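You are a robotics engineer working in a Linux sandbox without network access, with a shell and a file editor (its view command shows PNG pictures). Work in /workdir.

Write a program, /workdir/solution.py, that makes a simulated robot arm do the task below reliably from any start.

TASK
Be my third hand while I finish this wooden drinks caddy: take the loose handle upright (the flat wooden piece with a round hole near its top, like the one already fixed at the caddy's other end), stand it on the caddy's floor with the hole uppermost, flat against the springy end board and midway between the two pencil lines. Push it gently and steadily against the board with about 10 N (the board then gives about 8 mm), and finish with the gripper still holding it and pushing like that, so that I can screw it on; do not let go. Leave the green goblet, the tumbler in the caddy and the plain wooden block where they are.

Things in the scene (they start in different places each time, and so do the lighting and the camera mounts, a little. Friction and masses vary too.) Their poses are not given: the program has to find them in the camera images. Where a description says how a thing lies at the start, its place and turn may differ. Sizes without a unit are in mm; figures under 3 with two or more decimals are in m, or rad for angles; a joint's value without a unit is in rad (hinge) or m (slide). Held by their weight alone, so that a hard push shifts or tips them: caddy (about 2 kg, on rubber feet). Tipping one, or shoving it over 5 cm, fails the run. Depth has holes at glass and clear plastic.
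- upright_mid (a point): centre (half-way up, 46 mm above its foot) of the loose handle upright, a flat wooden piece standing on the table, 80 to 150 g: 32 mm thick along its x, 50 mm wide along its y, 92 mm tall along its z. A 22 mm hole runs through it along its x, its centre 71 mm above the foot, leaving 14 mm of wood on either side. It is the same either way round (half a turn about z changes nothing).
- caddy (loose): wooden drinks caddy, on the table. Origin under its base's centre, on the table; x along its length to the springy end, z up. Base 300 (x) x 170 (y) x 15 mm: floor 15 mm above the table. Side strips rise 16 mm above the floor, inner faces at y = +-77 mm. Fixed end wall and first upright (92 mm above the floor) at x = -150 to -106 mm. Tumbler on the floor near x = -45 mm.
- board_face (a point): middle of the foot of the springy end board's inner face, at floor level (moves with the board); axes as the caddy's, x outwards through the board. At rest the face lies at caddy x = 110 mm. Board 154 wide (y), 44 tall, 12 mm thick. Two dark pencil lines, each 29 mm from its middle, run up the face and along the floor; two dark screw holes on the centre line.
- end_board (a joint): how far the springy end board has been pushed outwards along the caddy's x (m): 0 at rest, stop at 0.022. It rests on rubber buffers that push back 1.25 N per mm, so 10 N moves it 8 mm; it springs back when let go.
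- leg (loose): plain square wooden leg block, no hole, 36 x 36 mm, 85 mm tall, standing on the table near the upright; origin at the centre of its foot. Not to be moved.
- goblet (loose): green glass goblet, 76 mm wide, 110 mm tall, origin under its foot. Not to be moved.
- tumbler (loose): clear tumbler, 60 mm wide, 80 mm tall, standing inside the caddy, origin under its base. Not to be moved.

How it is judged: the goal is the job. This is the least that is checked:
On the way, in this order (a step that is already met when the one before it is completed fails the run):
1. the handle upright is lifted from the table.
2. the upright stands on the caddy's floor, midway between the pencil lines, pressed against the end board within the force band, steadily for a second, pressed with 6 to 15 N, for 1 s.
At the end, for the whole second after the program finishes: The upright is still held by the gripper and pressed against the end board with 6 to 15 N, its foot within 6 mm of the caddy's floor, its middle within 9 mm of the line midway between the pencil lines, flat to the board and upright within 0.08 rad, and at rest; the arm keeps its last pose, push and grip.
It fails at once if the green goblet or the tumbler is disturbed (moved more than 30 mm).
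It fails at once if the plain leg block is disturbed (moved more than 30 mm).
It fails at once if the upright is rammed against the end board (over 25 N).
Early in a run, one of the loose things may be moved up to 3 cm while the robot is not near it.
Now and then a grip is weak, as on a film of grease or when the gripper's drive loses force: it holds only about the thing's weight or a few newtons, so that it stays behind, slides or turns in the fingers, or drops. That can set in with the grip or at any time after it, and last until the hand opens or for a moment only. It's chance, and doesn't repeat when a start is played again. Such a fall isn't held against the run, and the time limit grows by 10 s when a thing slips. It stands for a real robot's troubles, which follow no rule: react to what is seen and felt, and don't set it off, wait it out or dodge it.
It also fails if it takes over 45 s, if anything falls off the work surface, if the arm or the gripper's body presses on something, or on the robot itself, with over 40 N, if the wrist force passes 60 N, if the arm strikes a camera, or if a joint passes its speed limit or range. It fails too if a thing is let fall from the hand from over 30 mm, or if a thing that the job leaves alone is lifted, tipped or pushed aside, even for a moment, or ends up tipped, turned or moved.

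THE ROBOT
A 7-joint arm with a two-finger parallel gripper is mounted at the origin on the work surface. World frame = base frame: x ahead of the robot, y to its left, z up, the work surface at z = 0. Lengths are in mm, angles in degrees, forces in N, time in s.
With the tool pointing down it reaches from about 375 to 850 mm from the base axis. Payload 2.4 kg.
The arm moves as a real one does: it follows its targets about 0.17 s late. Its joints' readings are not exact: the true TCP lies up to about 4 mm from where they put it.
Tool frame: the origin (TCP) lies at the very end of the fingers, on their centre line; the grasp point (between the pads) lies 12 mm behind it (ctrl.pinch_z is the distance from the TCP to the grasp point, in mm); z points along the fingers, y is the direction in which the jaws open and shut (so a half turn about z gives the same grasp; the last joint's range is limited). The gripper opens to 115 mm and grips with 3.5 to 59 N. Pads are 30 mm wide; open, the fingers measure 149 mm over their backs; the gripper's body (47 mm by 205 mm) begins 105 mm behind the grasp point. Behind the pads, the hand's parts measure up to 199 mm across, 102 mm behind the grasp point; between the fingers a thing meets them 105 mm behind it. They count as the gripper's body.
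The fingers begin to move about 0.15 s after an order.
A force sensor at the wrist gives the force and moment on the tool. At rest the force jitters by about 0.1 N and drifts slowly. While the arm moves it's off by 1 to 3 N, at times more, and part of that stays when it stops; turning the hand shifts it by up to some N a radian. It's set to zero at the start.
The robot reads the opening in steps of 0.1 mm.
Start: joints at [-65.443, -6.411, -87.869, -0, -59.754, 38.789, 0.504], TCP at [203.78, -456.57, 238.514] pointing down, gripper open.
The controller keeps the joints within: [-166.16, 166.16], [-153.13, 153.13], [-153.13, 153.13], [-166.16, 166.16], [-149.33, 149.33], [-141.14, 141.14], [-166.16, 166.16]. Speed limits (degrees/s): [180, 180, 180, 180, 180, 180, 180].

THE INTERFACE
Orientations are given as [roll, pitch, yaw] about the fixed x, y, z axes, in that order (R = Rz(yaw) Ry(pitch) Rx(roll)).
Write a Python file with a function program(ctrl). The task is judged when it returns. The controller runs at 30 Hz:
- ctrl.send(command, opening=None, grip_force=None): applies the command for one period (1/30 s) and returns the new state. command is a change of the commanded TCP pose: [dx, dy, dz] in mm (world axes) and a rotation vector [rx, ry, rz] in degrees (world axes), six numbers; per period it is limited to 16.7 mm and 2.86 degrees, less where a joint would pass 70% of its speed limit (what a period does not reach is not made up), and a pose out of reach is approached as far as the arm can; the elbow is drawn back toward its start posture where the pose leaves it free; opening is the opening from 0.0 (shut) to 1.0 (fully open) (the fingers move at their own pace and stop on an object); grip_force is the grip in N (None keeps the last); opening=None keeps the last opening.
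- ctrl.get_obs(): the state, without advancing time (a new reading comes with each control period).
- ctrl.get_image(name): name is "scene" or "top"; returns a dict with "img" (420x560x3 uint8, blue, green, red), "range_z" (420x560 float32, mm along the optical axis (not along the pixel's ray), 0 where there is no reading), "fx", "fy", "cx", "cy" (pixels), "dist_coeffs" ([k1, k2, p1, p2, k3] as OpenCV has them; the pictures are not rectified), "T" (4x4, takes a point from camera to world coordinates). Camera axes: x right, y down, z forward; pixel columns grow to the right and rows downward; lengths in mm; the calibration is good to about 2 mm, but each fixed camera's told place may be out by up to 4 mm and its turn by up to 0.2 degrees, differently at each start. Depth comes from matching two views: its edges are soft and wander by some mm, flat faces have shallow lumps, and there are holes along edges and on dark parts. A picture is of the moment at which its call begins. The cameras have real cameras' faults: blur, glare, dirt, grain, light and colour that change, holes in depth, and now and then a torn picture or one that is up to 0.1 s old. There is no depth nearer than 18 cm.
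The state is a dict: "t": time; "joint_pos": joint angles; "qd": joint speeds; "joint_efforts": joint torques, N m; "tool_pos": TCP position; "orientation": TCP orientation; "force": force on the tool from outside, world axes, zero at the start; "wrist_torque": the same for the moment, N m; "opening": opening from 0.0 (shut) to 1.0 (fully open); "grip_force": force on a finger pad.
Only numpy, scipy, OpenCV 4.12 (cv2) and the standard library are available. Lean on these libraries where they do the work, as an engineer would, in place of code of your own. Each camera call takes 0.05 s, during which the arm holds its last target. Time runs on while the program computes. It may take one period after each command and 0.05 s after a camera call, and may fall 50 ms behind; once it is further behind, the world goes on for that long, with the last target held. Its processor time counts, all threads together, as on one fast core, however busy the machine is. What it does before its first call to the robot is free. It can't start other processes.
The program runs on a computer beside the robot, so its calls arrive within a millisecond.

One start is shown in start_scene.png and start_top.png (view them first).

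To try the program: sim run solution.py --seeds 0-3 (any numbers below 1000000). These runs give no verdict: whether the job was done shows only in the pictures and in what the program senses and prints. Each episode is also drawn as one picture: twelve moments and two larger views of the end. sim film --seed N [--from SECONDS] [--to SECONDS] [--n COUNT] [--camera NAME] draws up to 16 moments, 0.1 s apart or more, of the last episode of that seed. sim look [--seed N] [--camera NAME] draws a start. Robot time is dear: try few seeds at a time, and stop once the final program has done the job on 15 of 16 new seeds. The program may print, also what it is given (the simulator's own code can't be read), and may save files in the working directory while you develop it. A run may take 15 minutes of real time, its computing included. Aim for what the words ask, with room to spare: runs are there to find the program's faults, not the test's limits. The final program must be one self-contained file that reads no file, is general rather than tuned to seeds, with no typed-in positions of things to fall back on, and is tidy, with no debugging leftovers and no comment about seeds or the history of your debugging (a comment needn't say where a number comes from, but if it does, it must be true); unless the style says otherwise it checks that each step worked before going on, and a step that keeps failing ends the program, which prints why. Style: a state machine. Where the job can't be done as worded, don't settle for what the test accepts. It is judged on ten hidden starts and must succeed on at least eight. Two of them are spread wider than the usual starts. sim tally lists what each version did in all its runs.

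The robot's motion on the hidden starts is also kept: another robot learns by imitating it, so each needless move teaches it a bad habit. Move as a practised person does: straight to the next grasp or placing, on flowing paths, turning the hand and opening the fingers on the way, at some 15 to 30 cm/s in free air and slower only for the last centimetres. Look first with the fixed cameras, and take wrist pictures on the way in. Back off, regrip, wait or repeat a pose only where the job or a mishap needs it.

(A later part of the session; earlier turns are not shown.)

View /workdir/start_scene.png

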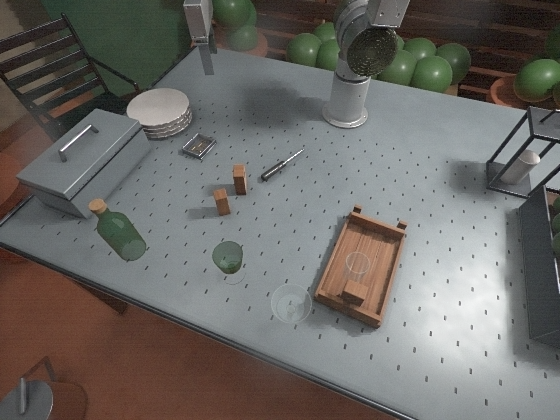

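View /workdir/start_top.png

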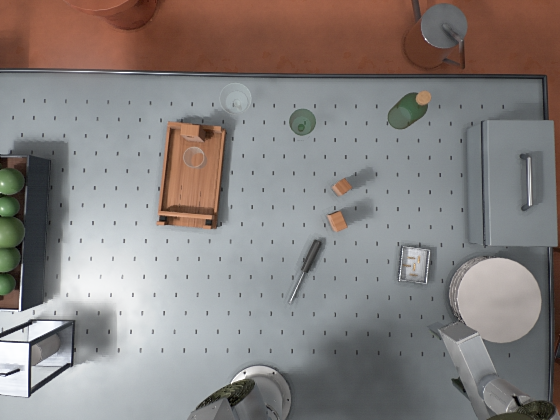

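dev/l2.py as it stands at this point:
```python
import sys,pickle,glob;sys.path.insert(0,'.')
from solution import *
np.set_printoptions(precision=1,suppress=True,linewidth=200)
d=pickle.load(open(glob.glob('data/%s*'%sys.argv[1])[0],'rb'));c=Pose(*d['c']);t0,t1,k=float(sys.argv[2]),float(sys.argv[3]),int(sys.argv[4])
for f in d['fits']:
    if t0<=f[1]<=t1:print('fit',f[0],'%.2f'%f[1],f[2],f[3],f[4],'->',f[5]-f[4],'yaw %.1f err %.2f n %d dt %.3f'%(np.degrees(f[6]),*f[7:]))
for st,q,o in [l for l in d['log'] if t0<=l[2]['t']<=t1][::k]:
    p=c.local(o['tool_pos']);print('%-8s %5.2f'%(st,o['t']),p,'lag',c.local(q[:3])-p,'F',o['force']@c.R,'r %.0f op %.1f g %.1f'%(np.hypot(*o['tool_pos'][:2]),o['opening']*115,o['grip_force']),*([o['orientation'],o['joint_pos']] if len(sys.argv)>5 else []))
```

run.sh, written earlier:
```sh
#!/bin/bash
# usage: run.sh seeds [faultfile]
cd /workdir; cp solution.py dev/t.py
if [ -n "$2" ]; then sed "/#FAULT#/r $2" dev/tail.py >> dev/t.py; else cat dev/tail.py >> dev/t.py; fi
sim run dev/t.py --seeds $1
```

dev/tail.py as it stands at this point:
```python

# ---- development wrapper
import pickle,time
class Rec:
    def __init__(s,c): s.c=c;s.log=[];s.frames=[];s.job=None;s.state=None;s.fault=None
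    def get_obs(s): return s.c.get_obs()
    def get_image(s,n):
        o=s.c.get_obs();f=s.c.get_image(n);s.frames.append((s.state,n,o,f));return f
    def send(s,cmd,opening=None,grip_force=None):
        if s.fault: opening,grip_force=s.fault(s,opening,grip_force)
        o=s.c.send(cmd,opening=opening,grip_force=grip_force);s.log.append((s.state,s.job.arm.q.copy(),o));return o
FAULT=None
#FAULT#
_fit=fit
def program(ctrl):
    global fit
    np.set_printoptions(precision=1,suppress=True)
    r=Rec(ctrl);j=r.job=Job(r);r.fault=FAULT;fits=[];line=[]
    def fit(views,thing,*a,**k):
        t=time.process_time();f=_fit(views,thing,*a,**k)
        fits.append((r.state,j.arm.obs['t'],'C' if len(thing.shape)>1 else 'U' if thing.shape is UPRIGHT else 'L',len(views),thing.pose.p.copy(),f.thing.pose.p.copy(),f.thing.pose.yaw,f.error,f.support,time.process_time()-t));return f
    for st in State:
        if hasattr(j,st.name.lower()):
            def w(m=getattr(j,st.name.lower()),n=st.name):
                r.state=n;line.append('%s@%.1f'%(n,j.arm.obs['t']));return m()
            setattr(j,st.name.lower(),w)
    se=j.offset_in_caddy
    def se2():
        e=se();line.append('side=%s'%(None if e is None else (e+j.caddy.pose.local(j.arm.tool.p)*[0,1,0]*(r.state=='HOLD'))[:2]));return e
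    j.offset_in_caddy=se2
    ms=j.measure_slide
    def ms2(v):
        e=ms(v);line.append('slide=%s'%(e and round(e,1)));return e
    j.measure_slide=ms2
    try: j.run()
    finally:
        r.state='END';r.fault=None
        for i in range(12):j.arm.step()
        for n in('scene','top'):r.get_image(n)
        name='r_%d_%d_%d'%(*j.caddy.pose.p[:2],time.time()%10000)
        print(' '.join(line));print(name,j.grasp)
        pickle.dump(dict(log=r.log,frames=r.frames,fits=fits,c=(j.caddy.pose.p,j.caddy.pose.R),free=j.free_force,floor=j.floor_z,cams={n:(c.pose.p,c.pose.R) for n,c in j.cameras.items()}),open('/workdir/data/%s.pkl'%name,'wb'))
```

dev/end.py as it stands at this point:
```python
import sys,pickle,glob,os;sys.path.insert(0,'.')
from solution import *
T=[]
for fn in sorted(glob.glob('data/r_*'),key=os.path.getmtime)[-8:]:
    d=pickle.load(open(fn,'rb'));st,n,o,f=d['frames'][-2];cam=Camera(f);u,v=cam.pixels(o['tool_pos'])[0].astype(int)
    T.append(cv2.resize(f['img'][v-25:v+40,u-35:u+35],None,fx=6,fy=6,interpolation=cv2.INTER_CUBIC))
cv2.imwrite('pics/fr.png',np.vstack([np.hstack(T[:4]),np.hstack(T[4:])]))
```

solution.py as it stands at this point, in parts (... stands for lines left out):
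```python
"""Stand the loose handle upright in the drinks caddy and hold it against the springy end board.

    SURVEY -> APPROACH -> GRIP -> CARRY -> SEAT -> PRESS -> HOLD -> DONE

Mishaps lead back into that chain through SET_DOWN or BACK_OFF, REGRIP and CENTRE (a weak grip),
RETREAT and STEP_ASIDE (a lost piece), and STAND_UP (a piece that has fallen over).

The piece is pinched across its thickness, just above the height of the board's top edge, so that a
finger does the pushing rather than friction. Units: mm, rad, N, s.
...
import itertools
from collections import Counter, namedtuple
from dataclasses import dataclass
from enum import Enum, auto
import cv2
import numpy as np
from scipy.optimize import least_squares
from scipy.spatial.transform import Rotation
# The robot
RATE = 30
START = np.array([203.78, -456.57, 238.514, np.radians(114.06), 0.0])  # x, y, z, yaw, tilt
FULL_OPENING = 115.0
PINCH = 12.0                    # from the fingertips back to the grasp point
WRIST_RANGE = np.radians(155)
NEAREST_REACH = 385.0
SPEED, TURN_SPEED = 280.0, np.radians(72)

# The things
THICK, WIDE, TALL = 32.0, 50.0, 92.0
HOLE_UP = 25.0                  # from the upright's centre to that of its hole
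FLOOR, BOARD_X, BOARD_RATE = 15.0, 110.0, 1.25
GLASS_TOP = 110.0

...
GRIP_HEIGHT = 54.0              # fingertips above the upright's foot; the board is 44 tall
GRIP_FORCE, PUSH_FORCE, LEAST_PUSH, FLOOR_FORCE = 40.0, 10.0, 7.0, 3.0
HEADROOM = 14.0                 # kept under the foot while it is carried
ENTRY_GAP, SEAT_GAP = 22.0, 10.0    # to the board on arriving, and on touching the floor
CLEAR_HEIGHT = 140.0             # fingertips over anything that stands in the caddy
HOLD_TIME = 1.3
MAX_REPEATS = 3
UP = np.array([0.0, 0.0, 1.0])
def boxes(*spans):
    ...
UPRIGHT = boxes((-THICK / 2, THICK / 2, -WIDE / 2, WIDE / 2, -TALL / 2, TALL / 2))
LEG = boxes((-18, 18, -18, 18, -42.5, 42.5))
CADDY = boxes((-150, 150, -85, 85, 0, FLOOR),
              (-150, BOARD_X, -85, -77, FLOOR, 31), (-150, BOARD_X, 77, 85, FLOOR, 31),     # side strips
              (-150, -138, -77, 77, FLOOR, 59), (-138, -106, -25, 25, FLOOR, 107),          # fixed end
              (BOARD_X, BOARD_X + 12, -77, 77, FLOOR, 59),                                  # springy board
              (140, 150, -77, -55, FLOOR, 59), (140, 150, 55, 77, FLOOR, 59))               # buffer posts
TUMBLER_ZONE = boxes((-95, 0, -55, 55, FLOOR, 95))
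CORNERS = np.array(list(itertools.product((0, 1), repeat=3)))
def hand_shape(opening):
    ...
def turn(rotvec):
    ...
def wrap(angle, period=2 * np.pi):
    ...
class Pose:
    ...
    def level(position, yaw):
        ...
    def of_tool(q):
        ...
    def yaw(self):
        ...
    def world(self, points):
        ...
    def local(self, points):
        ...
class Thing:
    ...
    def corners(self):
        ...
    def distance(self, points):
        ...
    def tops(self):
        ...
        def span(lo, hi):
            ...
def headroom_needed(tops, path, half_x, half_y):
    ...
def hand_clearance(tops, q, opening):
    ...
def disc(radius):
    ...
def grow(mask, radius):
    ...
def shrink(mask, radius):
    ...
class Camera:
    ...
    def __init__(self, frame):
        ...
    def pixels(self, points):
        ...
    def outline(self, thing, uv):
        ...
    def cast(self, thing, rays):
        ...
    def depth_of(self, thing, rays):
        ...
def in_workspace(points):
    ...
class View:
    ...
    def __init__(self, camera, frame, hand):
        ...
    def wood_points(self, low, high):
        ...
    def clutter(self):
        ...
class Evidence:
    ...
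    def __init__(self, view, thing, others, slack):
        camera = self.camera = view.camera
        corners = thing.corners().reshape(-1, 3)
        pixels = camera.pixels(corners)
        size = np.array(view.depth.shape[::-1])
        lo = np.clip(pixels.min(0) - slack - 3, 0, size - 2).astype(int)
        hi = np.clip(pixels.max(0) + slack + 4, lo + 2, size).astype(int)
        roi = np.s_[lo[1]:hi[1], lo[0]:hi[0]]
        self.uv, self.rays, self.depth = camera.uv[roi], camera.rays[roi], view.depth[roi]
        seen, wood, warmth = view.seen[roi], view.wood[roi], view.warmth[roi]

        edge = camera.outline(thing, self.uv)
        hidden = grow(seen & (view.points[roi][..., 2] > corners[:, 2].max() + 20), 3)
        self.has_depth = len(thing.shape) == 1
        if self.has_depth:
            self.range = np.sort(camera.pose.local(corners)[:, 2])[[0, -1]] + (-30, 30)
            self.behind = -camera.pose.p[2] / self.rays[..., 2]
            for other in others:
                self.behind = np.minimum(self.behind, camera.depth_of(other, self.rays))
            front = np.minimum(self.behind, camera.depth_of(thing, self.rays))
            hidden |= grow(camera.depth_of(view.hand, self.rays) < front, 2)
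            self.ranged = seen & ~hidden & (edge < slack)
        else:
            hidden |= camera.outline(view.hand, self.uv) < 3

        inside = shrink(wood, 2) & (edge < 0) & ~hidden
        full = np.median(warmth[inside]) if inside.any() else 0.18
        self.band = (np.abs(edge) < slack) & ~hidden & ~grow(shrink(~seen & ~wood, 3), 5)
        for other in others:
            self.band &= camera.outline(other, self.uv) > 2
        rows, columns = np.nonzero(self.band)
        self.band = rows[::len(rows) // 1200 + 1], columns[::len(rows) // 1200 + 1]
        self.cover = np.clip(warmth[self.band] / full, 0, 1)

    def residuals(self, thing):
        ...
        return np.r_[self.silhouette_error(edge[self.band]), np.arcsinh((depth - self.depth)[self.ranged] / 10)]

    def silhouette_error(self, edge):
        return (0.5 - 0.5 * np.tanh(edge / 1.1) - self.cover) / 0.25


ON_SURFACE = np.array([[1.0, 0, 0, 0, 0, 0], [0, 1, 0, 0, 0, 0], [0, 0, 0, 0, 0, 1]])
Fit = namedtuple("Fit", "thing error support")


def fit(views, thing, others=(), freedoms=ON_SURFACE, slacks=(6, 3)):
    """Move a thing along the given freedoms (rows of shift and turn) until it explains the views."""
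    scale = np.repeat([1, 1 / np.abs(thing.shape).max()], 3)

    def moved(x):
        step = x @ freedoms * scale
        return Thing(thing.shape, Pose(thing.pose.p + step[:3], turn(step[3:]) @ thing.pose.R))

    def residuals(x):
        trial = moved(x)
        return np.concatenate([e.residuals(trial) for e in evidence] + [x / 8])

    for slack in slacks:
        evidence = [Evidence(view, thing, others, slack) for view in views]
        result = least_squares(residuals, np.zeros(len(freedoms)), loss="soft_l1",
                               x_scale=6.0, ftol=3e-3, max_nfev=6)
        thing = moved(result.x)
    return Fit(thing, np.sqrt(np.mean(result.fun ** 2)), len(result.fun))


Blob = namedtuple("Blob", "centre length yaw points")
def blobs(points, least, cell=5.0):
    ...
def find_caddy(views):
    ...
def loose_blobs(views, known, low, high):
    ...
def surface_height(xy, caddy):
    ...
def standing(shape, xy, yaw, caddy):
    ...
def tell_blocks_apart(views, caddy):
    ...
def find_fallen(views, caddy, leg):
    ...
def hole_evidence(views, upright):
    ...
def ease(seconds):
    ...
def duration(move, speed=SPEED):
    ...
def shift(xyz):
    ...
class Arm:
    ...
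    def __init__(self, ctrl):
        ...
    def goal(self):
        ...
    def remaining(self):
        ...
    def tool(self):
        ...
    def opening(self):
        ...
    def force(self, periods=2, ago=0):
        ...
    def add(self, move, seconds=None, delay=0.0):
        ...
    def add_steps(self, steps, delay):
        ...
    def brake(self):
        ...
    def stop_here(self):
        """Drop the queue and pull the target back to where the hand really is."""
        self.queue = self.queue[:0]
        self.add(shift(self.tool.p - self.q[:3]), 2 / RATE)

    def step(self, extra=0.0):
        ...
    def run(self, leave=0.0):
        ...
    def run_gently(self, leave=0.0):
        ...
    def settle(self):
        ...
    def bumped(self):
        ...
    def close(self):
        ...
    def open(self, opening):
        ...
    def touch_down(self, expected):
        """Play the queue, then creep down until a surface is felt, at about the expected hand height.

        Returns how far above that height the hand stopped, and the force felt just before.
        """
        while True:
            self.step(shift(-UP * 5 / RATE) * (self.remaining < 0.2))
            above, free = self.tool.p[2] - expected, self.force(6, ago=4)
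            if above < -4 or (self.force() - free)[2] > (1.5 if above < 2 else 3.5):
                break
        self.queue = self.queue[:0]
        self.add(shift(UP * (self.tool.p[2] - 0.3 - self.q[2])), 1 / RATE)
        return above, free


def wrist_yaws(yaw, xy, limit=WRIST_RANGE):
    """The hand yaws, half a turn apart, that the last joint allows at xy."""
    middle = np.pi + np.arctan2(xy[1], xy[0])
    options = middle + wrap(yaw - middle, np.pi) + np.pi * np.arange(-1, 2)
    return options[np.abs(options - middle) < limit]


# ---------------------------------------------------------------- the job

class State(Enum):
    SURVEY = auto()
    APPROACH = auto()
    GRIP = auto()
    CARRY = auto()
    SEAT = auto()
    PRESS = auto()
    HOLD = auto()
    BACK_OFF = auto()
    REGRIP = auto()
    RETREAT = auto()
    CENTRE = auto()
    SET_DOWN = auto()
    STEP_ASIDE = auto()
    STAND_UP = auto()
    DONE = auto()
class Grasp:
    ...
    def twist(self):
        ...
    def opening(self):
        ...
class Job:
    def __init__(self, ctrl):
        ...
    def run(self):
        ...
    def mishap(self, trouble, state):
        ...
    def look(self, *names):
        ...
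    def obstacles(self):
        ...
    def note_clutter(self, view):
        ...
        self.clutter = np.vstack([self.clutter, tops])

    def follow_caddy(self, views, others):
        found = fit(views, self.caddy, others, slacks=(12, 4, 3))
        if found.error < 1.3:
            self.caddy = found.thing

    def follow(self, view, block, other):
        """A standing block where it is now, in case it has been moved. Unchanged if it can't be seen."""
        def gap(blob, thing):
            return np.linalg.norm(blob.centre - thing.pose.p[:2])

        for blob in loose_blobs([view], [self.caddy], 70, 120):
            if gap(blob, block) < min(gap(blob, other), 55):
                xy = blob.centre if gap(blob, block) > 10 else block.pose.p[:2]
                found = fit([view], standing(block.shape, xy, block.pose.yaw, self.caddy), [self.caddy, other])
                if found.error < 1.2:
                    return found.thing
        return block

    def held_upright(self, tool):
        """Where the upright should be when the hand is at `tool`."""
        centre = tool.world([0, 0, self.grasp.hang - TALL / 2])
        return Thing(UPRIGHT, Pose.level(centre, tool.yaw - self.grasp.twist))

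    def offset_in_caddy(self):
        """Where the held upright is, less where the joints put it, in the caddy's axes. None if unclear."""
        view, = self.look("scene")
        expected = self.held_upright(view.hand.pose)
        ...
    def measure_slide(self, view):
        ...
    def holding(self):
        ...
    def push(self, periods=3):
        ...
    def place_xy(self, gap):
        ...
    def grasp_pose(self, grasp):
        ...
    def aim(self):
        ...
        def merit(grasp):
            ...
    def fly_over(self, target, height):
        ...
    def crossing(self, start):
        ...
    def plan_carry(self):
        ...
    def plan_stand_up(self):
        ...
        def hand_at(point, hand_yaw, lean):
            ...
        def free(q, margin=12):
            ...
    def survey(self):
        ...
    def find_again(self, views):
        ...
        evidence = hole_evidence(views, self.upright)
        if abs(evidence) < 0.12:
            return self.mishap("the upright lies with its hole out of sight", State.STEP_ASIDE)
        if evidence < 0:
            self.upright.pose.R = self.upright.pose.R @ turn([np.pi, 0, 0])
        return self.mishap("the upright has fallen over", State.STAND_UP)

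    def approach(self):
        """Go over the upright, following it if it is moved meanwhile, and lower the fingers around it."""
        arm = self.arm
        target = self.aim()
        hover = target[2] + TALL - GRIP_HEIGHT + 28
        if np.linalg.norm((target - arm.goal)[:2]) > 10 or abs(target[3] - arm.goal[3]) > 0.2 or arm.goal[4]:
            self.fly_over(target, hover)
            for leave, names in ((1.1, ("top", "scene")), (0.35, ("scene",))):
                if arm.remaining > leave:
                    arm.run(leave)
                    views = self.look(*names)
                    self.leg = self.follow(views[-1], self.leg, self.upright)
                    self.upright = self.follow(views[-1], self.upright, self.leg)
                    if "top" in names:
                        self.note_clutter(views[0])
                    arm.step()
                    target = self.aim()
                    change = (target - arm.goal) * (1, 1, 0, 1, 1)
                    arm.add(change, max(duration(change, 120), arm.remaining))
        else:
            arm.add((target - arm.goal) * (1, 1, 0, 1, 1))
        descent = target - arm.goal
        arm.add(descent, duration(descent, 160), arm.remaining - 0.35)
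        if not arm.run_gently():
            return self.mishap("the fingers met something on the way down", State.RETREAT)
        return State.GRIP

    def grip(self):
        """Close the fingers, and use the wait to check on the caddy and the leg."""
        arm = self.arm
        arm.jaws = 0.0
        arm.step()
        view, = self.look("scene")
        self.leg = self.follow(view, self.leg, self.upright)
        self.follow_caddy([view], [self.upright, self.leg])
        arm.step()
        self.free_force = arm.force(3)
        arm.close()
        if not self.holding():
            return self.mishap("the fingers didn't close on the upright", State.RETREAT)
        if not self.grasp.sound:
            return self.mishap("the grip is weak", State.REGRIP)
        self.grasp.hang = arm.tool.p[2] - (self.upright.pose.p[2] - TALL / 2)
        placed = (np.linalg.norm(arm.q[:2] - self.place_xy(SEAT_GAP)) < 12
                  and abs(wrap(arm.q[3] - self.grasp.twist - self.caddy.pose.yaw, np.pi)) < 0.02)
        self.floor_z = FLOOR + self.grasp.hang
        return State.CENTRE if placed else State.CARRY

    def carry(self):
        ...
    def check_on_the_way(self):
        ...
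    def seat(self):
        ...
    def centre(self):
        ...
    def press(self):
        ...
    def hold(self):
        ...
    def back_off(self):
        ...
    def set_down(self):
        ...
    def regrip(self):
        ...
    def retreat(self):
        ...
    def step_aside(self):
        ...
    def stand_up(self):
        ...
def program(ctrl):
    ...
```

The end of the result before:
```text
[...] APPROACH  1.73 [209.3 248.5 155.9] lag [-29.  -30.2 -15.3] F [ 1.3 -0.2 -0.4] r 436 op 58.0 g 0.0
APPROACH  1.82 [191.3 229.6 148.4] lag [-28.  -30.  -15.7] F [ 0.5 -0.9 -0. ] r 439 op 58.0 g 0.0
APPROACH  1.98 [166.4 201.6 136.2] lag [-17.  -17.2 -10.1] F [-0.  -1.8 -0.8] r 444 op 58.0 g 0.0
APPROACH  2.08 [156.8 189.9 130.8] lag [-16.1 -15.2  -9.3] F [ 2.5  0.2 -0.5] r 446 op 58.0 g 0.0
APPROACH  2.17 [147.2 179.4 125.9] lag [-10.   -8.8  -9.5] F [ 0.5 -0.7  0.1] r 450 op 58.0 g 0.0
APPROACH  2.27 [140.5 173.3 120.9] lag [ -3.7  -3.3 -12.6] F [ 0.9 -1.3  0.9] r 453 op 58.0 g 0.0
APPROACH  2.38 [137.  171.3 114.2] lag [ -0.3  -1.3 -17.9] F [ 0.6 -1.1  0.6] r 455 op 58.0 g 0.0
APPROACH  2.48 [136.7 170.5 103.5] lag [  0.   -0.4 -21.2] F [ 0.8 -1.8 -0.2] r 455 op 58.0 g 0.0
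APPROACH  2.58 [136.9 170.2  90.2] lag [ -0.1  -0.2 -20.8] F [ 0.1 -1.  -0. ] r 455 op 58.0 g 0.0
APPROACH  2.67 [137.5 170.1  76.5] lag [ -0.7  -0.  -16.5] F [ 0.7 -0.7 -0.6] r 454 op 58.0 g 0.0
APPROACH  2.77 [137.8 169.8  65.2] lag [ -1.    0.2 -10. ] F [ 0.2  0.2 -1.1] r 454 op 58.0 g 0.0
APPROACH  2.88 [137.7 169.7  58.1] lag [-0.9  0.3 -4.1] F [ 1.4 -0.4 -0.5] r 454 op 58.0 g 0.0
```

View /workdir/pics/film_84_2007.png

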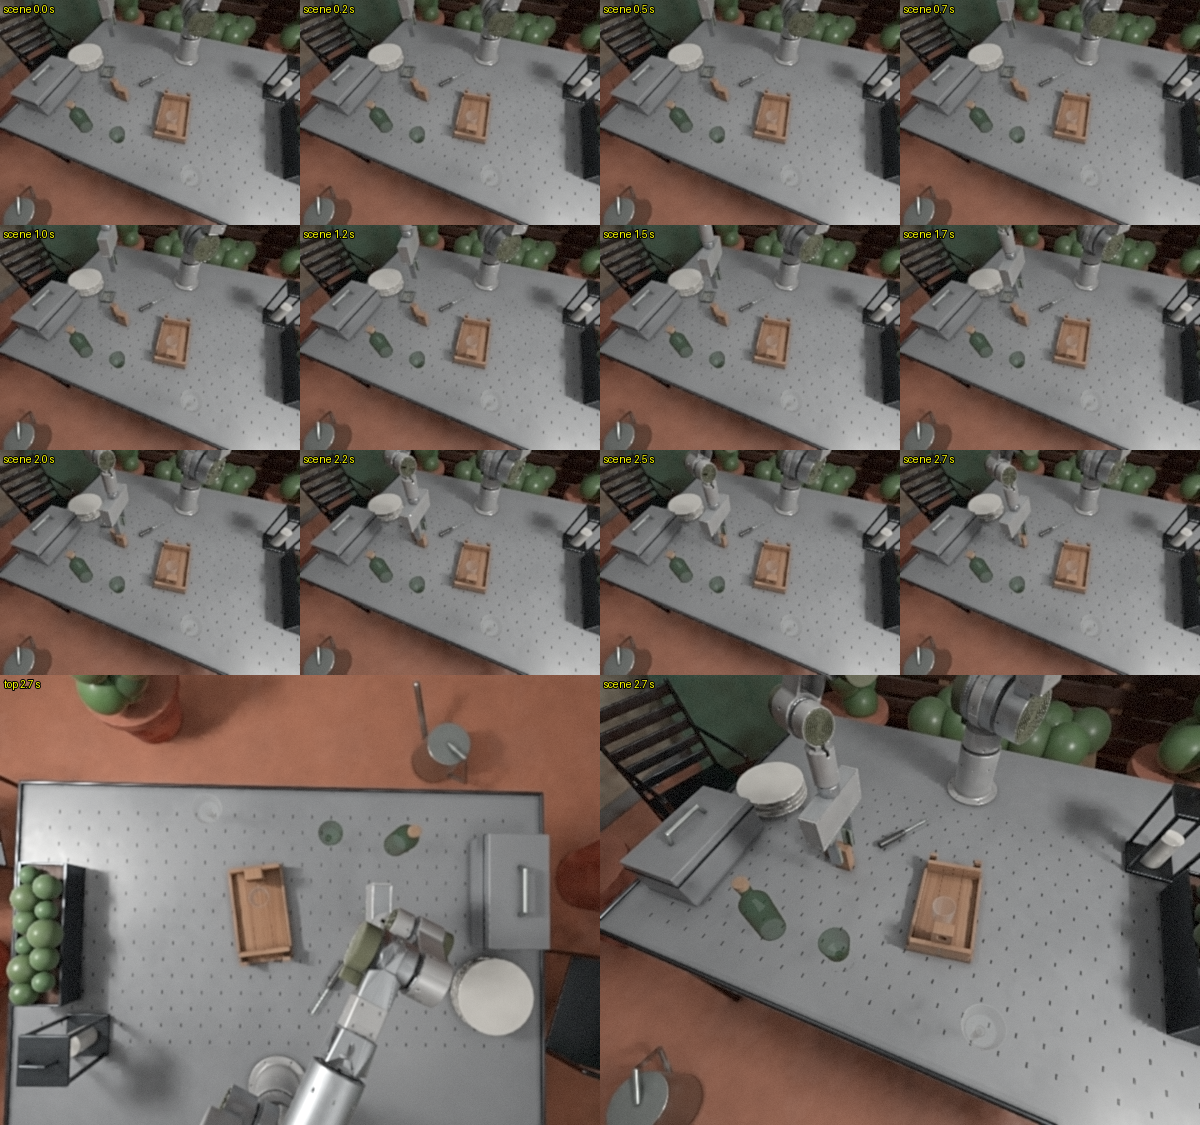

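```bash
cd /workdir; python3 - <<'E'
t=open('dev/tail.py').read()
t=t.replace("""        for i in range(12):j.arm.step()
        for n in('scene','top'):r.get_image(n)
""","""        try:
            for i in range(12):j.arm.step()
            for n in('scene','top'):r.get_image(n)
        except BaseException:pass
""")
t=t.replace("        if s.fault:","        if s.state=='APPROACH' and s.job.arm.q[2]<100 and len(s.log)<90 and DUMP:raise SystemError\n        if s.fault:").replace("FAULT=None","FAULT=None\nDUMP=False")
open('dev/tail.py','w').write(t)
E
echo "DUMP=True" > dev/f_dump.py; dev/run.sh 2007 dev/f_dump.py | tail -8;  f=$(ls -t data | head -1); echo $f; python3 dev/l2.py ${f%.pkl} 0 3 100
cat > dev/t8.py <<'E'
import sys,pickle,glob,os;sys.path.insert(0,'.')
from solution import *
d=pickle.load(open(sorted(glob.glob('data/r_*'),key=os.path.getmtime)[-1],'rb'));r=[];r2=[]
u=[f for f in d['fits'] if f[2]=='U'][0][5]
for st,n,o,f in d['frames'][:5]:
    cam=Camera(f);V=View(cam,f,None);x,y=cam.pixels(u)[0].astype(int);roi=np.s_[y-35:y+35,x-35:x+35]
    z=cv2.applyColorMap(np.clip((V.points[...,2]+10)*2,0,255).astype(np.uint8),cv2.COLORMAP_TURBO);z[~V.seen]=0
    r.append(cv2.resize(f['img'][roi],(350,350),interpolation=0));r2.append(cv2.resize(z[roi],(350,350),interpolation=0))
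cv2.imwrite('pics/fr.png',np.vstack([np.hstack(r),np.hstack(r2)]))
E
python3 dev/t8.py
```

View /workdir/pics/fr.png

```text
      File "/workdir/dev/t.py", line 1114, in send
        if s.state=='APPROACH' and s.job.arm.q[2]<100 and len(s.log)<90 and DUMP:raise SystemError
                                                                                 ^^^^^^^^^^^^^^^^^
    SystemError
    SURVEY@0.0 APPROACH@0.1
    r_539_65_2578 Grasp(span=32.0, room=13, hang=54.0, sound=True)
seed 2007 drawn, picture: /workdir/pics/film_86_2007.png
1 run
r_539_65_2578.pkl
fit SURVEY 0.05 C 2 [540.2  67.2   0. ] -> [-0.9 -1.6  0. ] yaw -171.7 err 0.81 n 2098 dt 0.028
fit SURVEY 0.05 L 2 [ 518.  -257.8   42.5] -> [0.1 2.  0. ] yaw 81.5 err 1.30 n 1792 dt 0.016
fit SURVEY 0.05 U 2 [ 518.  -257.8   46. ] -> [0.  1.6 0. ] yaw -177.7 err 0.86 n 2041 dt 0.016
fit SURVEY 0.05 L 2 [ 468.3 -342.5   42.5] -> [0.7 4.4 0. ] yaw 72.6 err 0.93 n 1797 dt 0.016
fit SURVEY 0.05 U 2 [ 468.3 -342.5   46. ] -> [ 3.8 10.8  0. ] yaw 159.2 err 1.14 n 2030 dt 0.028
fit SURVEY 0.05 U 1 [ 518.  -256.2   46. ] -> [2.4 0.4 0. ] yaw -178.2 err 0.47 n 1110 dt 0.004
fit SURVEY 0.05 U 1 [ 518.  -256.2   46. ] -> [-5.7 -3.2  0. ] yaw -178.6 err 0.47 n 1399 dt 0.004
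fit APPROACH 1.06 L 1 [ 468.9 -338.1   42.5] -> [-0.9 -1.2  0. ] yaw 69.4 err 0.62 n 912 dt 0.012
fit APPROACH 1.06 U 1 [ 516.4 -257.6   46. ] -> [0.5 0.4 0. ] yaw -179.4 err 0.52 n 1005 dt 0.008
fit APPROACH 1.88 L 1 [ 468.1 -339.3   42.5] -> [0.1 0.2 0. ] yaw 70.8 err 0.60 n 728 dt 0.008
fit APPROACH 1.88 U 1 [ 516.9 -257.2   46. ] -> [-0.2 -0.2  0. ] yaw -177.8 err 0.48 n 1161 dt 0.008
APPROACH  0.24 [408.5 461.7 229.2] lag [-1.1  6.5  9.3] F [-0.2 -0.5 -1.1] r 493 op 115.0 g 0.0
```

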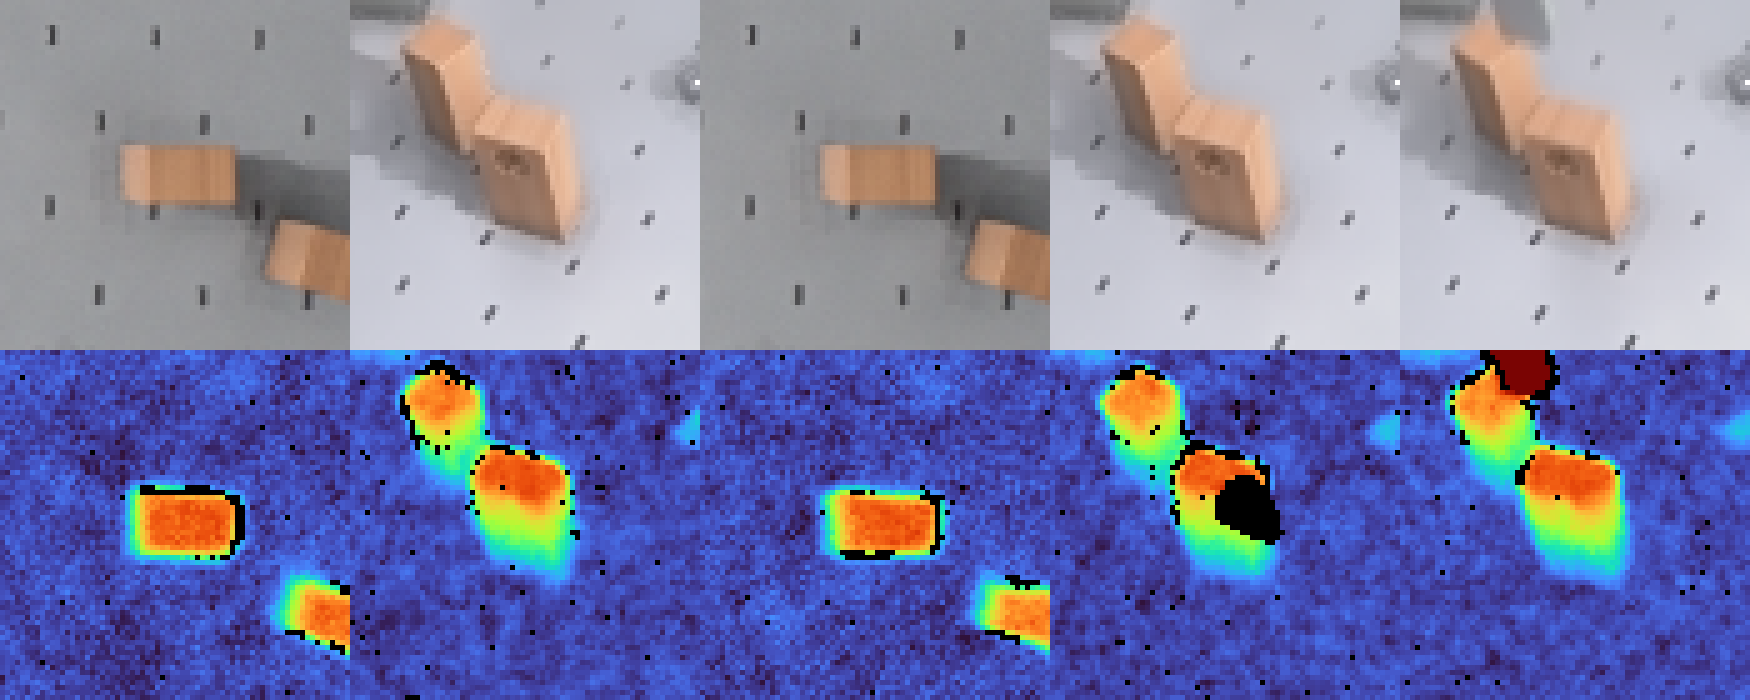

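```bash
cd /workdir; cat > dev/f_dump.py <<'E'
DUMP=True
def FAULT(s,opening,force):
    a=s.job.arm
    if s.state=='APPROACH' and a.obs['t']>1.95 and len(s.log)%2==0:
        v,=s.job.look('scene');u=s.job.follow(v,s.job.upright,s.job.leg);print(round(a.obs['t'],2),a.tool.p,a.q[:3],'U',u.pose.p,round(np.degrees(u.pose.yaw)),round(np.degrees(a.q[3])))
    return opening,force
E
dev/run.sh 2007 dev/f_dump.py | head -14; sed -i "s/d\['frames'\]\[:5\]/d['frames'][-5:]/" dev/t8.py; python3 dev/t8.py; sim film --seed 2007 --from 1.5 --to 2.8 --n 12 >/dev/null
```

View /workdir/pics/fr.png

```text
seed 2007: stopped at 3.13 s: the program stopped with an error, or used up its computing time (3.13 s, 0.11 s of it while the program computed)
  peaks (forces smoothed over 0.04 s; joint_speed as a share of its limit): {'wrist_N': 2.79, 'joint_speed': 0.25}
  printed:
    Traceback (most recent call last):
      File "/workdir/dev/t.py", line 1147, in program
        try: j.run()
             ~~~~~^^
      File "/workdir/dev/t.py", line 616, in run
        state = getattr(self, state.name.lower())()
      File "/workdir/dev/t.py", line 1137, in w
        r.state=n;line.append('%s@%.1f'%(n,j.arm.obs['t']));return m()
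                                                                   ~^^
      File "/workdir/dev/t.py", line 868, in approach
        if not arm.run_gently():
```

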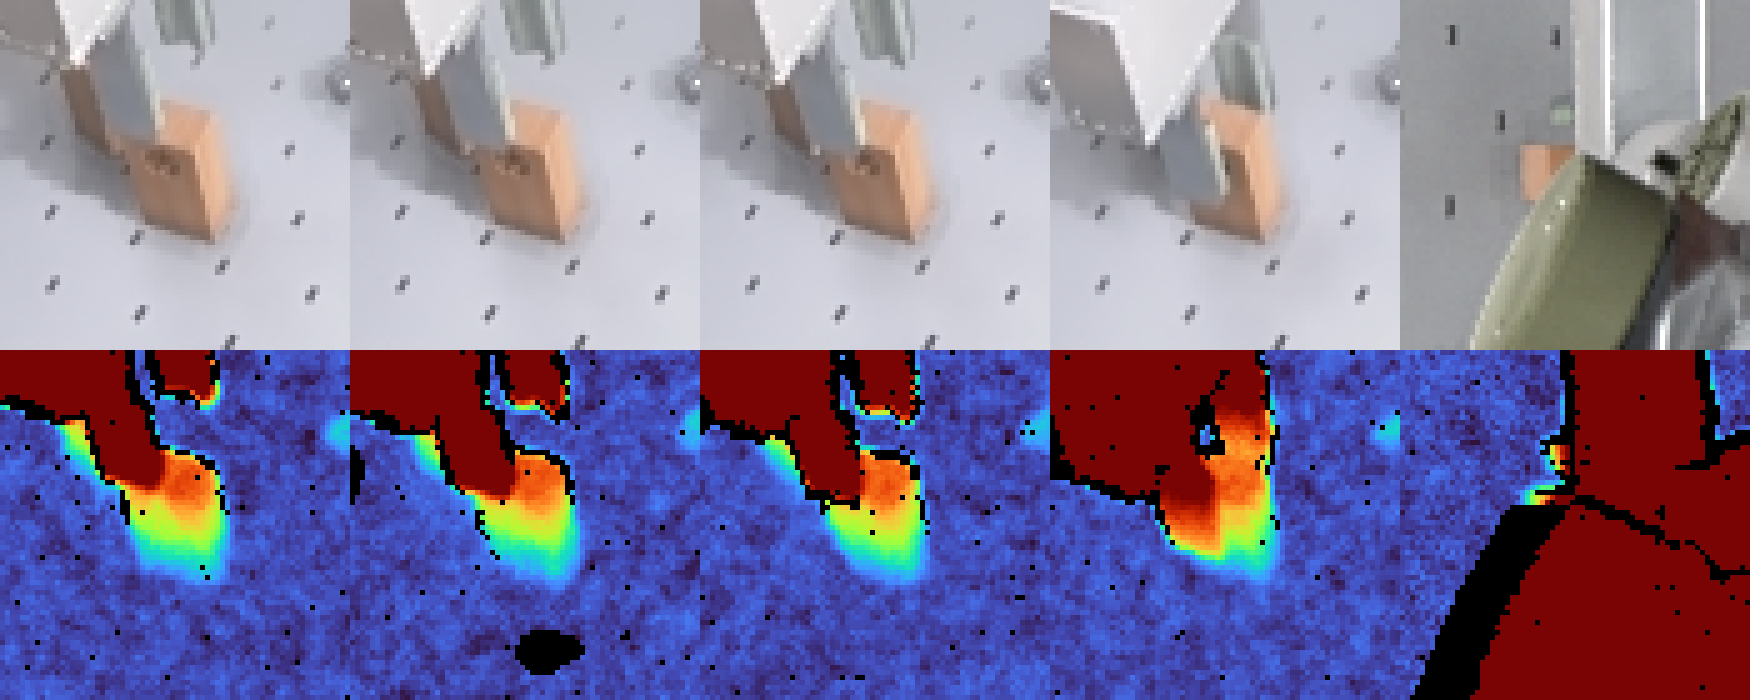

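```bash
cd /workdir; cat > dev/f_dump.py <<'E'
def FAULT(s,opening,force):
    a=s.job.arm
    if a.obs['t']>1.7 and a.obs['t']<2.7:
        print(round(a.obs['t'],2),a.tool.p,a.q[:3],a.goal[:3],round(np.degrees(a.tool.yaw)),round(np.degrees(a.q[3])),a.obs['force'],a.obs['wrist_torque'],round(a.opening),flush=True)
    return opening,force
E
dev/run.sh 2007 dev/f_dump.py
```

```text
seed 2007: stopped at 2.66 s: the force at the wrist passed 60 N (2.66 s, 0.1 s of it while the program computed)
  peaks (forces smoothed over 0.04 s; joint_speed as a share of its limit): {'wrist_N': 61.16, 'joint_speed': 0.27}
  printed:
    1.73 [ 428.9 -309.   150.1] [ 475.3 -283.5  135.6] [ 516.4 -257.2  120. ] 98 95 [ 1.2  0.5 -1.9] [ 0. -0.  0.] 58
    1.77 [ 436.3 -304.3  147.3] [ 482.2 -279.1  133. ] [ 516.4 -257.2  120. ] 97 94 [ 0.8  0.  -0.6] [ 0. -0.  0.] 58
    1.8 [ 443.6 -299.6  144.4] [ 488.7 -275.   130.5] [ 516.4 -257.2  120. ] 97 94 [ 2.5 -0.2 -0.1] [0. 0. 0.] 58
    1.83 [ 450.9 -294.8  141.5] [ 494.6 -271.2  128.3] [ 516.4 -257.2  120. ] 96 93 [ 1.7 -1.  -0.5] [0. 0. 0.] 58
    1.87 [ 458.2 -290.1  138.6] [ 499.9 -267.8  126.3] [ 516.4 -257.2  120. ] 96 93 [ 2.  -0.7 -0.6] [0. 0. 0.] 58
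    1.95 [ 475.6 -279.   131.7] [ 504.4 -265.   124.6] [ 516.8 -257.6   54. ] 94 92 [ 0.9  0.  -1.8] [ 0.1 -0.1 -0. ] 58
    1.98 [ 481.  -275.1  129.1] [ 508.1 -262.6  123. ] [ 516.8 -257.6   54. ] 94 92 [ 2.   1.5 -1.9] [ 0.1 -0.2  0. ] 58
    2.02 [ 484.5 -272.2  127.1] [ 511.1 -260.8  121.5] [ 516.8 -257.6   54. ] 94 92 [ 1.5  1.1 -2.1] [0.1 0.  0. ] 58
    2.05 [ 488.2 -270.1  125.6] [ 513.4 -259.4  120. ] [ 516.8 -257.6   54. ] 93 92 [-0.4 -0.2 -1.5] [0.  0.1 0. ] 58
    2.08 [ 492.8 -267.9  124.3] [ 515.  -258.5  118.3] [ 516.8 -257.6   54. ] 93 92 [ 0.5 -0.5  0.2] [-0.  0.  0.] 58
    2.12 [ 497.5 -265.4  123. ] [ 516.  -258.   116.4] [ 516.8 -257.6   54. ] 93 92 [ 1.4  0.  -1. ] [ 0.1 -0.1  0. ] 58
    2.15 [ 501.5 -262.9  121.6] [ 516.6 -257.7  114.1] [ 516.8 -257.6   54. ] 93 93 [ 1.   0.2 -1.5] [ 0.1 -0.1  0. ] 58
    2.18 [ 504.7 -261.   120.1] [ 516.8 -257.6  111.4] [ 516.8 -257.6   54. ] 93 93 [ 1.1 -0.  -1.2] [ 0.1 -0.   0. ] 58
    2.22 [ 507.4 -259.6  118.6] [ 516.8 -257.6  108.3] [ 516.8 -257.6   54. ] 93 93 [ 0.9 -0.1 -0.6] [ 0.1 -0.1  0. ] 58
    2.25 [ 509.6 -258.6  117.1] [ 516.8 -257.6  104.7] [ 516.8 -257.6   54. ] 93 93 [ 1.1  0.5 -0.3] [ 0. -0.  0.] 58
    2.28 [ 511.2 -257.7  115.6] [ 516.8 -257.6  100.6] [ 516.8 -257.6   54. ] 93 93 [ 1.5  0.6 -0.3] [ 0.1 -0.   0. ] 58
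    2.32 [ 512.5 -257.2  113.8] [ 516.8 -257.6   96.3] [ 516.8 -257.6   54. ] 93 93 [ 0.5  1.1 -0.3] [ 0.1 -0.   0. ] 58
    2.35 [ 513.8 -257.   111.8] [ 516.8 -257.6   91.7] [ 516.8 -257.6   54. ] 93 93 [ 0.7  0.7 -0.4] [0.1 0.  0. ] 58
    2.38 [ 515.4 -257.4  110. ] [ 516.8 -257.6   87. ] [ 516.8 -257.6   54. ] 93 93 [ 0.5  0.5 -0.4] [0.1 0.  0. ] 58
    2.42 [ 517.3 -258.3  108.1] [ 516.8 -257.6   82.3] [ 516.8 -257.6   54. ] 93 93 [ 1.1 -0.3 -0.4] [ 0. -0.  0.] 58
    2.45 [ 518.8 -259.2  105.8] [ 516.8 -257.6   77.7] [ 516.8 -257.6   54. ] 93 93 [ 0.8 -0.5  0.5] [-0. -0.  0.] 58
    2.48 [ 519.6 -259.6  102.3] [ 516.8 -257.6   73.4] [ 516.8 -257.6   54. ] 93 93 [ 1.1 -0.9  0.4] [ 0.  -0.1  0. ] 58
    2.52 [ 519.5 -259.5   97.8] [ 516.8 -257.6   69.3] [ 516.8 -257.6   54. ] 93 93 [ 1.6 -0.7 -0.2] [ 0. -0.  0.] 58
    2.5 s: the fingers met something on the way down; going to RETREAT.
    2.55 [ 518.1 -258.8   93. ] [ 517.4 -258.2   81.1] [ 518.1 -258.8   93. ] 93 93 [  8.8  -0.5 101.6] [-1.1  4.2 -0. ] 58
    2.58 [ 517.5 -259.2   93. ] [ 518.1 -258.8   93. ] [ 518.1 -258.8   93. ] 92 93 [-2.4  5.  50.2] [ 1.   2.6 -0.2] 58
    2.62 [ 518.8 -259.3   93. ] [ 518.1 -258.8   93. ] [ 518.1 -258.8  140. ] 92 93 [-4.7  6.7 61.6] [ 1.3  3.4 -0.3] 58
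    2.65 [ 519.  -259.3   92.9] [ 518.1 -258.8   93.3] [ 518.1 -258.8  140. ] 93 93 [-6.2  6.3 68. ] [ 1.   4.3 -0.3] 58
    SURVEY@0.0 APPROACH@0.1 RETREAT@2.5
    r_539_65_2614 Grasp(span=32.0, room=13, hang=54.0, sound=True)
seed 2007 drawn, picture: /workdir/pics/film_88_2007.png
1 run
```

```bash
cd /workdir; cat > dev/f_dump.py <<'E'
def FAULT(s,opening,force):
    a=s.job.arm
    if s.state=='APPROACH' and a.tool.p[2]<104:
        for n in('scene','top','scene'):s.get_image(n);o=s.c.get_obs();print(o['t'],o['tool_pos'],o['orientation'],o['force'])
        raise SystemError
    return opening,force
E
dev/run.sh 2007 dev/f_dump.py | grep -v -e File -e '\^' | cut -c1-150; sed -i "s/d\['frames'\]\[-5:\]/d['frames'][4:9]/" dev/t8.py; python3 dev/t8.py
```

View /workdir/pics/fr.png

```text
seed 2007: stopped at 2.75 s: the force at the wrist passed 60 N (2.75 s, 0.12 s of it while the program computed)
  peaks (forces smoothed over 0.04 s; joint_speed as a share of its limit): {'wrist_N': 61.16, 'joint_speed': 0.25}
  printed:
    Traceback (most recent call last):
    SystemError
    2.55 [ 518.1 -259.9   95. ] [179.7   0.1  91.9] [ 1.2 -1.4 -0.4]
    2.6 [ 516.5 -259.8   92.9] [180.    0.   91.8] [-2.1  4.6 44.4]
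    2.65 [ 517.9 -259.9   92.9] [179.9   0.1  91.9] [-4.9  5.5 59.1]
    SURVEY@0.0 APPROACH@0.1
    r_539_65_2637 Grasp(span=32.0, room=13, hang=54.0, sound=True)
seed 2007 drawn, picture: /workdir/pics/film_89_2007.png
1 run
```

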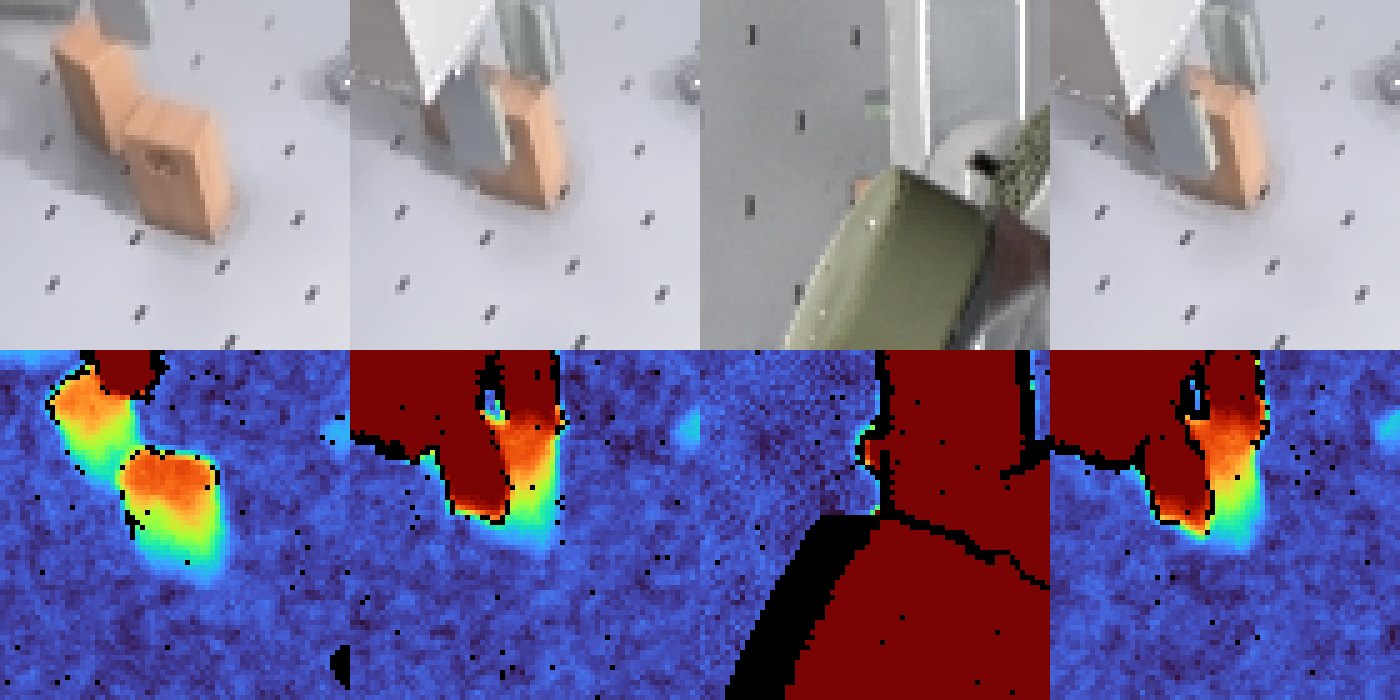

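```bash
cd /workdir; python3 - <<'E'
exec(open('dev/ed.py').read())
between('    def follow(self','    def held_upright','''    def follow(self, view, block, other):
        """A standing block where it is now, in case it has been moved. Unchanged if it can't be seen."""
        def fit_from(xy):
            start = standing(block.shape, xy, block.pose.yaw, self.caddy)
            return fit([view], start, [self.caddy, other], slacks=(8, 4))

        def moved_by(xy):
            return np.linalg.norm(xy - block.pose.p[:2])

        fits = [fit_from(block.pose.p[:2])]
        if fits[0].error > 0.8 or moved_by(fits[0].thing.pose.p[:2]) > 4:
            near = [b for b in loose_blobs([view], [self.caddy, other], 35, 120) if moved_by(b.centre) < 55]
            fits += [fit_from(xy) for xy in [fits[0].thing.pose.p[:2]] + [b.centre for b in near[:1]]]
        fits = [f for f in fits if f.error < 1.1 and f.support > 30 and moved_by(f.thing.pose.p[:2]) < 45]
        return min(fits, key=lambda f: f.error).thing if fits else block

''')
rep("        full = np.median","        self.support = np.count_nonzero(wood & (edge < 0) & ~hidden)\n        full = np.median")
rep("np.mean(result.fun ** 2)), len(result.fun))","np.mean(result.fun ** 2)), sum(e.support for e in evidence))")
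rep('''Fit = namedtuple("Fit", "thing error support")''','''Fit = namedtuple("Fit", "thing error support")  # support: pixels of wood seen on the thing''')
between('    def approach','    def grip(self)','''    def approach(self):
        """Fly over the upright, following it if it is moved meanwhile."""
        arm = self.arm
        target = self.aim()
        if np.linalg.norm((target - arm.goal)[:2]) > 10 or abs(target[3] - arm.goal[3]) > 0.2:
            self.fly_over(target, target[2] + TALL - GRIP_HEIGHT + 22)
        if arm.remaining > 1.0:
            arm.run(leave=0.85)
            top, scene = self.look("top", "scene")
            self.leg = self.follow(scene, self.leg, self.upright)
            self.upright = self.follow(scene, self.upright, self.leg)
            self.note_clutter(top)
            arm.step()
            target = self.aim()
        change = (target - arm.goal) * (1, 1, 0, 1, 1)
        arm.add(change, max(duration(change, 120), arm.remaining))
        return State.DESCEND

    def descend(self):
        """Lower the fingers around the upright: slowly past its top, with a last look just above it."""
        arm = self.arm
        top = self.upright.pose.p[2] + TALL / 2
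        entry = top - 12 - arm.goal[2]
        arm.add(shift(UP * entry), abs(entry) / ENTRY_SPEED + 0.5, arm.remaining - 0.5)
        arm.add(shift(UP * (top - TALL + GRIP_HEIGHT - arm.goal[2])), 0.55, arm.remaining - 0.5)
        while arm.q[2] > top + 11:
            arm.step()
        view, = self.look("scene")
        before = self.upright.pose.p, self.leg.pose.p
        self.upright = self.follow(view, self.upright, self.leg)
        self.leg = self.follow(view, self.leg, self.upright)
        room = hand_clearance(self.leg.tops(), arm.goal, arm.jaws)
        if np.linalg.norm(self.upright.pose.p - before[0]) > 5 or (
                np.linalg.norm(self.leg.pose.p - before[1]) > 8 and room < 5):
            arm.brake()
            return self.mishap("a block has been moved", State.APPROACH)
        if not arm.run_gently():
            return self.mishap("the fingers met something on the way down", State.RETREAT)
        return State.GRIP

''')
rep("    GRIP = auto()\n    CARRY","    DESCEND = auto()\n    GRIP = auto()\n    CARRY")
rep("APPROACH -> GRIP","APPROACH -> DESCEND -> GRIP")
rep("SPEED, TURN_SPEED = 280.0, np.radians(72)","SPEED, TURN_SPEED = 280.0, np.radians(72)\nENTRY_SPEED = 50.0              # slow enough to stop harmlessly if a fingertip lands on the wood")
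rep('''        self.queue = self.queue[:0]
        self.add(shift(self.tool.p - self.q[:3]), 2 / RATE)''','''        self.queue = self.queue[:0]
        self.add(shift(self.tool.p - self.q[:3] + UP * 3), 1 / RATE)''')
rep('pull the target back to where the hand really is','pull the target back to just above where the hand really is')
save()
E
cat > dev/t9.py <<'E'
import sys,pickle,glob,os,time;sys.path.insert(0,'.')
from solution import *
np.set_printoptions(precision=1,suppress=True,linewidth=200)
class C:
    def __init__(s,fr):s.fr=fr;s.i=0
    def get_obs(s):return s.fr[s.i][2]
    def get_image(s,n):s.i+=1;return s.fr[s.i-1][3]
seen=set()
for fn in sorted(glob.glob('data/r_*'),key=os.path.getmtime)[::-1]:
    if fn[:-9] in seen:continue
    seen.add(fn[:-9]);d=pickle.load(open(fn,'rb'));F=d['frames'];g=[f for f in F if f[0] in sys.argv[1]][:1]
    if not g:continue
    j=Job(C(F[:2]+g));j.survey();v,=j.look('scene');u=[f for f in d['fits'] if f[2]=='U' and f[0]=='APPROACH' and f[1]<g[0][2]['t']][-1]
    E=[];t=time.process_time()
    for dd in [np.zeros(2)]+[(28 if k%2 else 18)*np.array([np.cos(k*np.pi/4),np.sin(k*np.pi/4)]) for k in range(8)]:
        r=j.follow(v,standing(UPRIGHT,u[5][:2]+dd,u[6],j.caddy),j.leg);E.append(np.linalg.norm(r.pose.p[:2]-u[5][:2]))
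    print(fn[5:-4],np.array(E),'leg %.1f'%np.linalg.norm(j.follow(v,j.leg,j.upright).pose.p-j.leg.pose.p),'%.3f'%((time.process_time()-t)/10))
E
OMP_NUM_THREADS=1 python3 dev/t9.py GRIP; dev/run.sh 2007,3,126,2 | grep -v drawn
```

```text
r_546_25_2478 [1.3 1.9 1.9 1.9 1.3 1.9 1.9 1.9 1.9] leg 1.2 0.024
r_544_34_2477 [ 0. 18. 28. 18. 28. 18. 28. 18. 28.] leg 2.8 0.018
r_577_53_2476 [1.3 1.3 1.3 1.3 1.4 1.3 1.4 1.3 1.3] leg 1.6 0.025
r_635_138_2475 [0.2 0.2 0.2 0.3 0.2 0.3 0.3 0.2 0.2] leg 0.7 0.024
r_675_22_2463 [0.2 0.2 0.2 0.2 0.2 0.2 0.3 0.2 0.2] leg 0.3 0.030
r_591_190_2461 [1.3 1.3 1.3 1.3 1.3 1.3 1.3 1.3 1.3] leg 0.0 0.028
r_541_158_2461 [0.9 0.9 0.9 0.8 0.9 0.9 0.9 0.9 0.9] leg 0.6 0.025
r_568_0_2461 [0.5 0.5 0.5 0.5 0.5 0.5 0.5 0.7 0.5] leg 1.3 0.029
r_557_163_2445 [0.2 0.1 0.2 0.2 0.2 0.2 0.2 0.2 0.2] leg 0.7 0.027
r_588_97_2442 [0.2 0.3 0.3 0.3 0.3 0.3 0.3 0.3 0.3] leg 1.7 0.025
r_574_54_2356 [2.5 2.6 2.6 2.5 2.9 2.5 3.1 2.6 2.5] leg 0.9 0.029
r_500_194_2351 [0.5 0.5 0.6 0.5 0.5 0.5 0.6 0.5 0.5] leg 1.3 0.026
r_574_149_2176 [1.5 1.5 1.5 1.5 1.5 1.5 1.5 1.5 1.5] leg 0.7 0.027
r_570_158_2158 [2.5 2.4 2.4 2.4 2.5 2.5 2.5 2.4 2.5] leg 1.1 0.027
r_575_53_2156 [0.7 0.7 0.7 0.7 0.7 0.7 0.7 0.9 0.8] leg 1.0 0.029
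r_600_130_2151 [0.6 0.6 0.6 0.6 0.6 0.6 0.6 0.6 0.6] leg 2.2 0.029
r_588_96_2063 [0.3 0.3 0.3 0.3 0.3 0.3 0.3 0.3 0.3] leg 1.4 0.028
r_509_237_2061 [2.3 2.4 2.4 2.3 2.4 2.3 2.3 2.3 2.3] leg 1.2 0.027
r_577_54_2057 [0.7 0.7 0.7 0.7 0.7 0.7 0.7 0.9 0.8] leg 1.0 0.028
r_576_151_2056 [1.  1.  1.1 1.  1.  1.  1.  1.  1.1] leg 0.8 0.025
r_599_69_1915 [0.7 0.7 0.7 0.7 0.7 0.7 0.8 0.7 0.8] leg 0.4 0.023
r_599_130_1902 [0.9 0.9 0.9 1.  1.  1.  1.  0.9 0.9] leg 2.1 0.026
r_533_108_1902 [0.3 0.2 0.2 0.2 0.2 0.3 0.2 0.2 0.2] leg 0.0 0.026
r_490_180_1895 [1.  1.1 1.1 1.1 1.1 1.1 1.1 1.1 1.1] leg 0.0 0.025
r_530_150_1787 [0.2 0.2 0.2 0.2 0.2 0.2 0.2 0.2 0.2] leg 0.8 0.024
seed 2007: ran (12.37 s, 0.09 s of it while the program computed)
  peaks (forces smoothed over 0.04 s; joint_speed as a share of its limit): {'wrist_N': 10.46, 'joint_speed': 0.25}
  printed:
    2.2 s: a block has been moved; going to APPROACH.
    Holding the upright against the board with 9.6 N, 2.1 mm from the centre line.
    SURVEY@0.0 APPROACH@0.1 DESCEND@1.4 APPROACH@2.2 DESCEND@2.2 GRIP@3.7 CARRY@4.1 slide=-2.7 SEAT@6.3 side=[-0.5 -2.9] PRESS@7.4 HOLD@9.2 side=[0.2 1.8] side=[-0.6  2.3]
    r_535_64_2723 Grasp(span=32.0, room=13, hang=np.float64(54.649734344271415), sound=True)
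seed 3: ran (12.76 s, 0.07 s of it while the program computed)
  peaks (forces smoothed over 0.04 s; joint_speed as a share of its limit): {'wrist_N': 9.96, 'joint_speed': 0.4}
  printed:
    2.4 s: a block has been moved; going to APPROACH.
    Holding the upright against the board with 9.8 N, 1.2 mm from the centre line.
    SURVEY@0.0 APPROACH@0.1 DESCEND@1.6 APPROACH@2.4 DESCEND@2.4 GRIP@3.9 CARRY@4.3 slide=-0.1 SEAT@6.5 side=[-0.9 -2.2] PRESS@7.6 HOLD@9.6 side=[-0.1  1.6] side=[0.7 0.8]
    r_575_53_2722 Grasp(span=32.0, room=13, hang=np.float64(54.74645342415935), sound=True)
seed 126: ran (12.91 s, 0.09 s of it while the program computed)
  peaks (forces smoothed over 0.04 s; joint_speed as a share of its limit): {'wrist_N': 10.57, 'joint_speed': 0.23}
  printed:
    2.2 s: a block has been moved; going to APPROACH.
    Holding the upright against the board with 9.9 N, 1.5 mm from the centre line.
    SURVEY@0.0 APPROACH@0.1 DESCEND@1.4 APPROACH@2.2 DESCEND@2.2 GRIP@3.7 CARRY@4.1 slide=-2.9 SEAT@6.8 side=[-2.7 -0.3] PRESS@7.8 HOLD@9.7 side=[-5.1  1.8] side=[-3.5  1.2]
    r_591_190_2723 Grasp(span=32.0, room=13, hang=np.float64(54.579352092687856), sound=True)
seed 2: ran (12.36 s, 0.09 s of it while the program computed)
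  peaks (forces smoothed over 0.04 s; joint_speed as a share of its limit): {'wrist_N': 9.99, 'joint_speed': 0.35}
  printed:
    Holding the upright against the board with 9.9 N, 0.7 mm from the centre line.
    SURVEY@0.0 APPROACH@0.1 DESCEND@1.8 GRIP@3.4 CARRY@3.9 slide=-0.4 SEAT@6.5 side=[1.2 1.4] PRESS@7.8 HOLD@9.2 side=[ 2.5 -1. ] side=[ 2.2 -0.5]
    r_588_96_2722 Grasp(span=32.0, room=13, hang=np.float64(54.718029511671816), sound=True)
4 run
```

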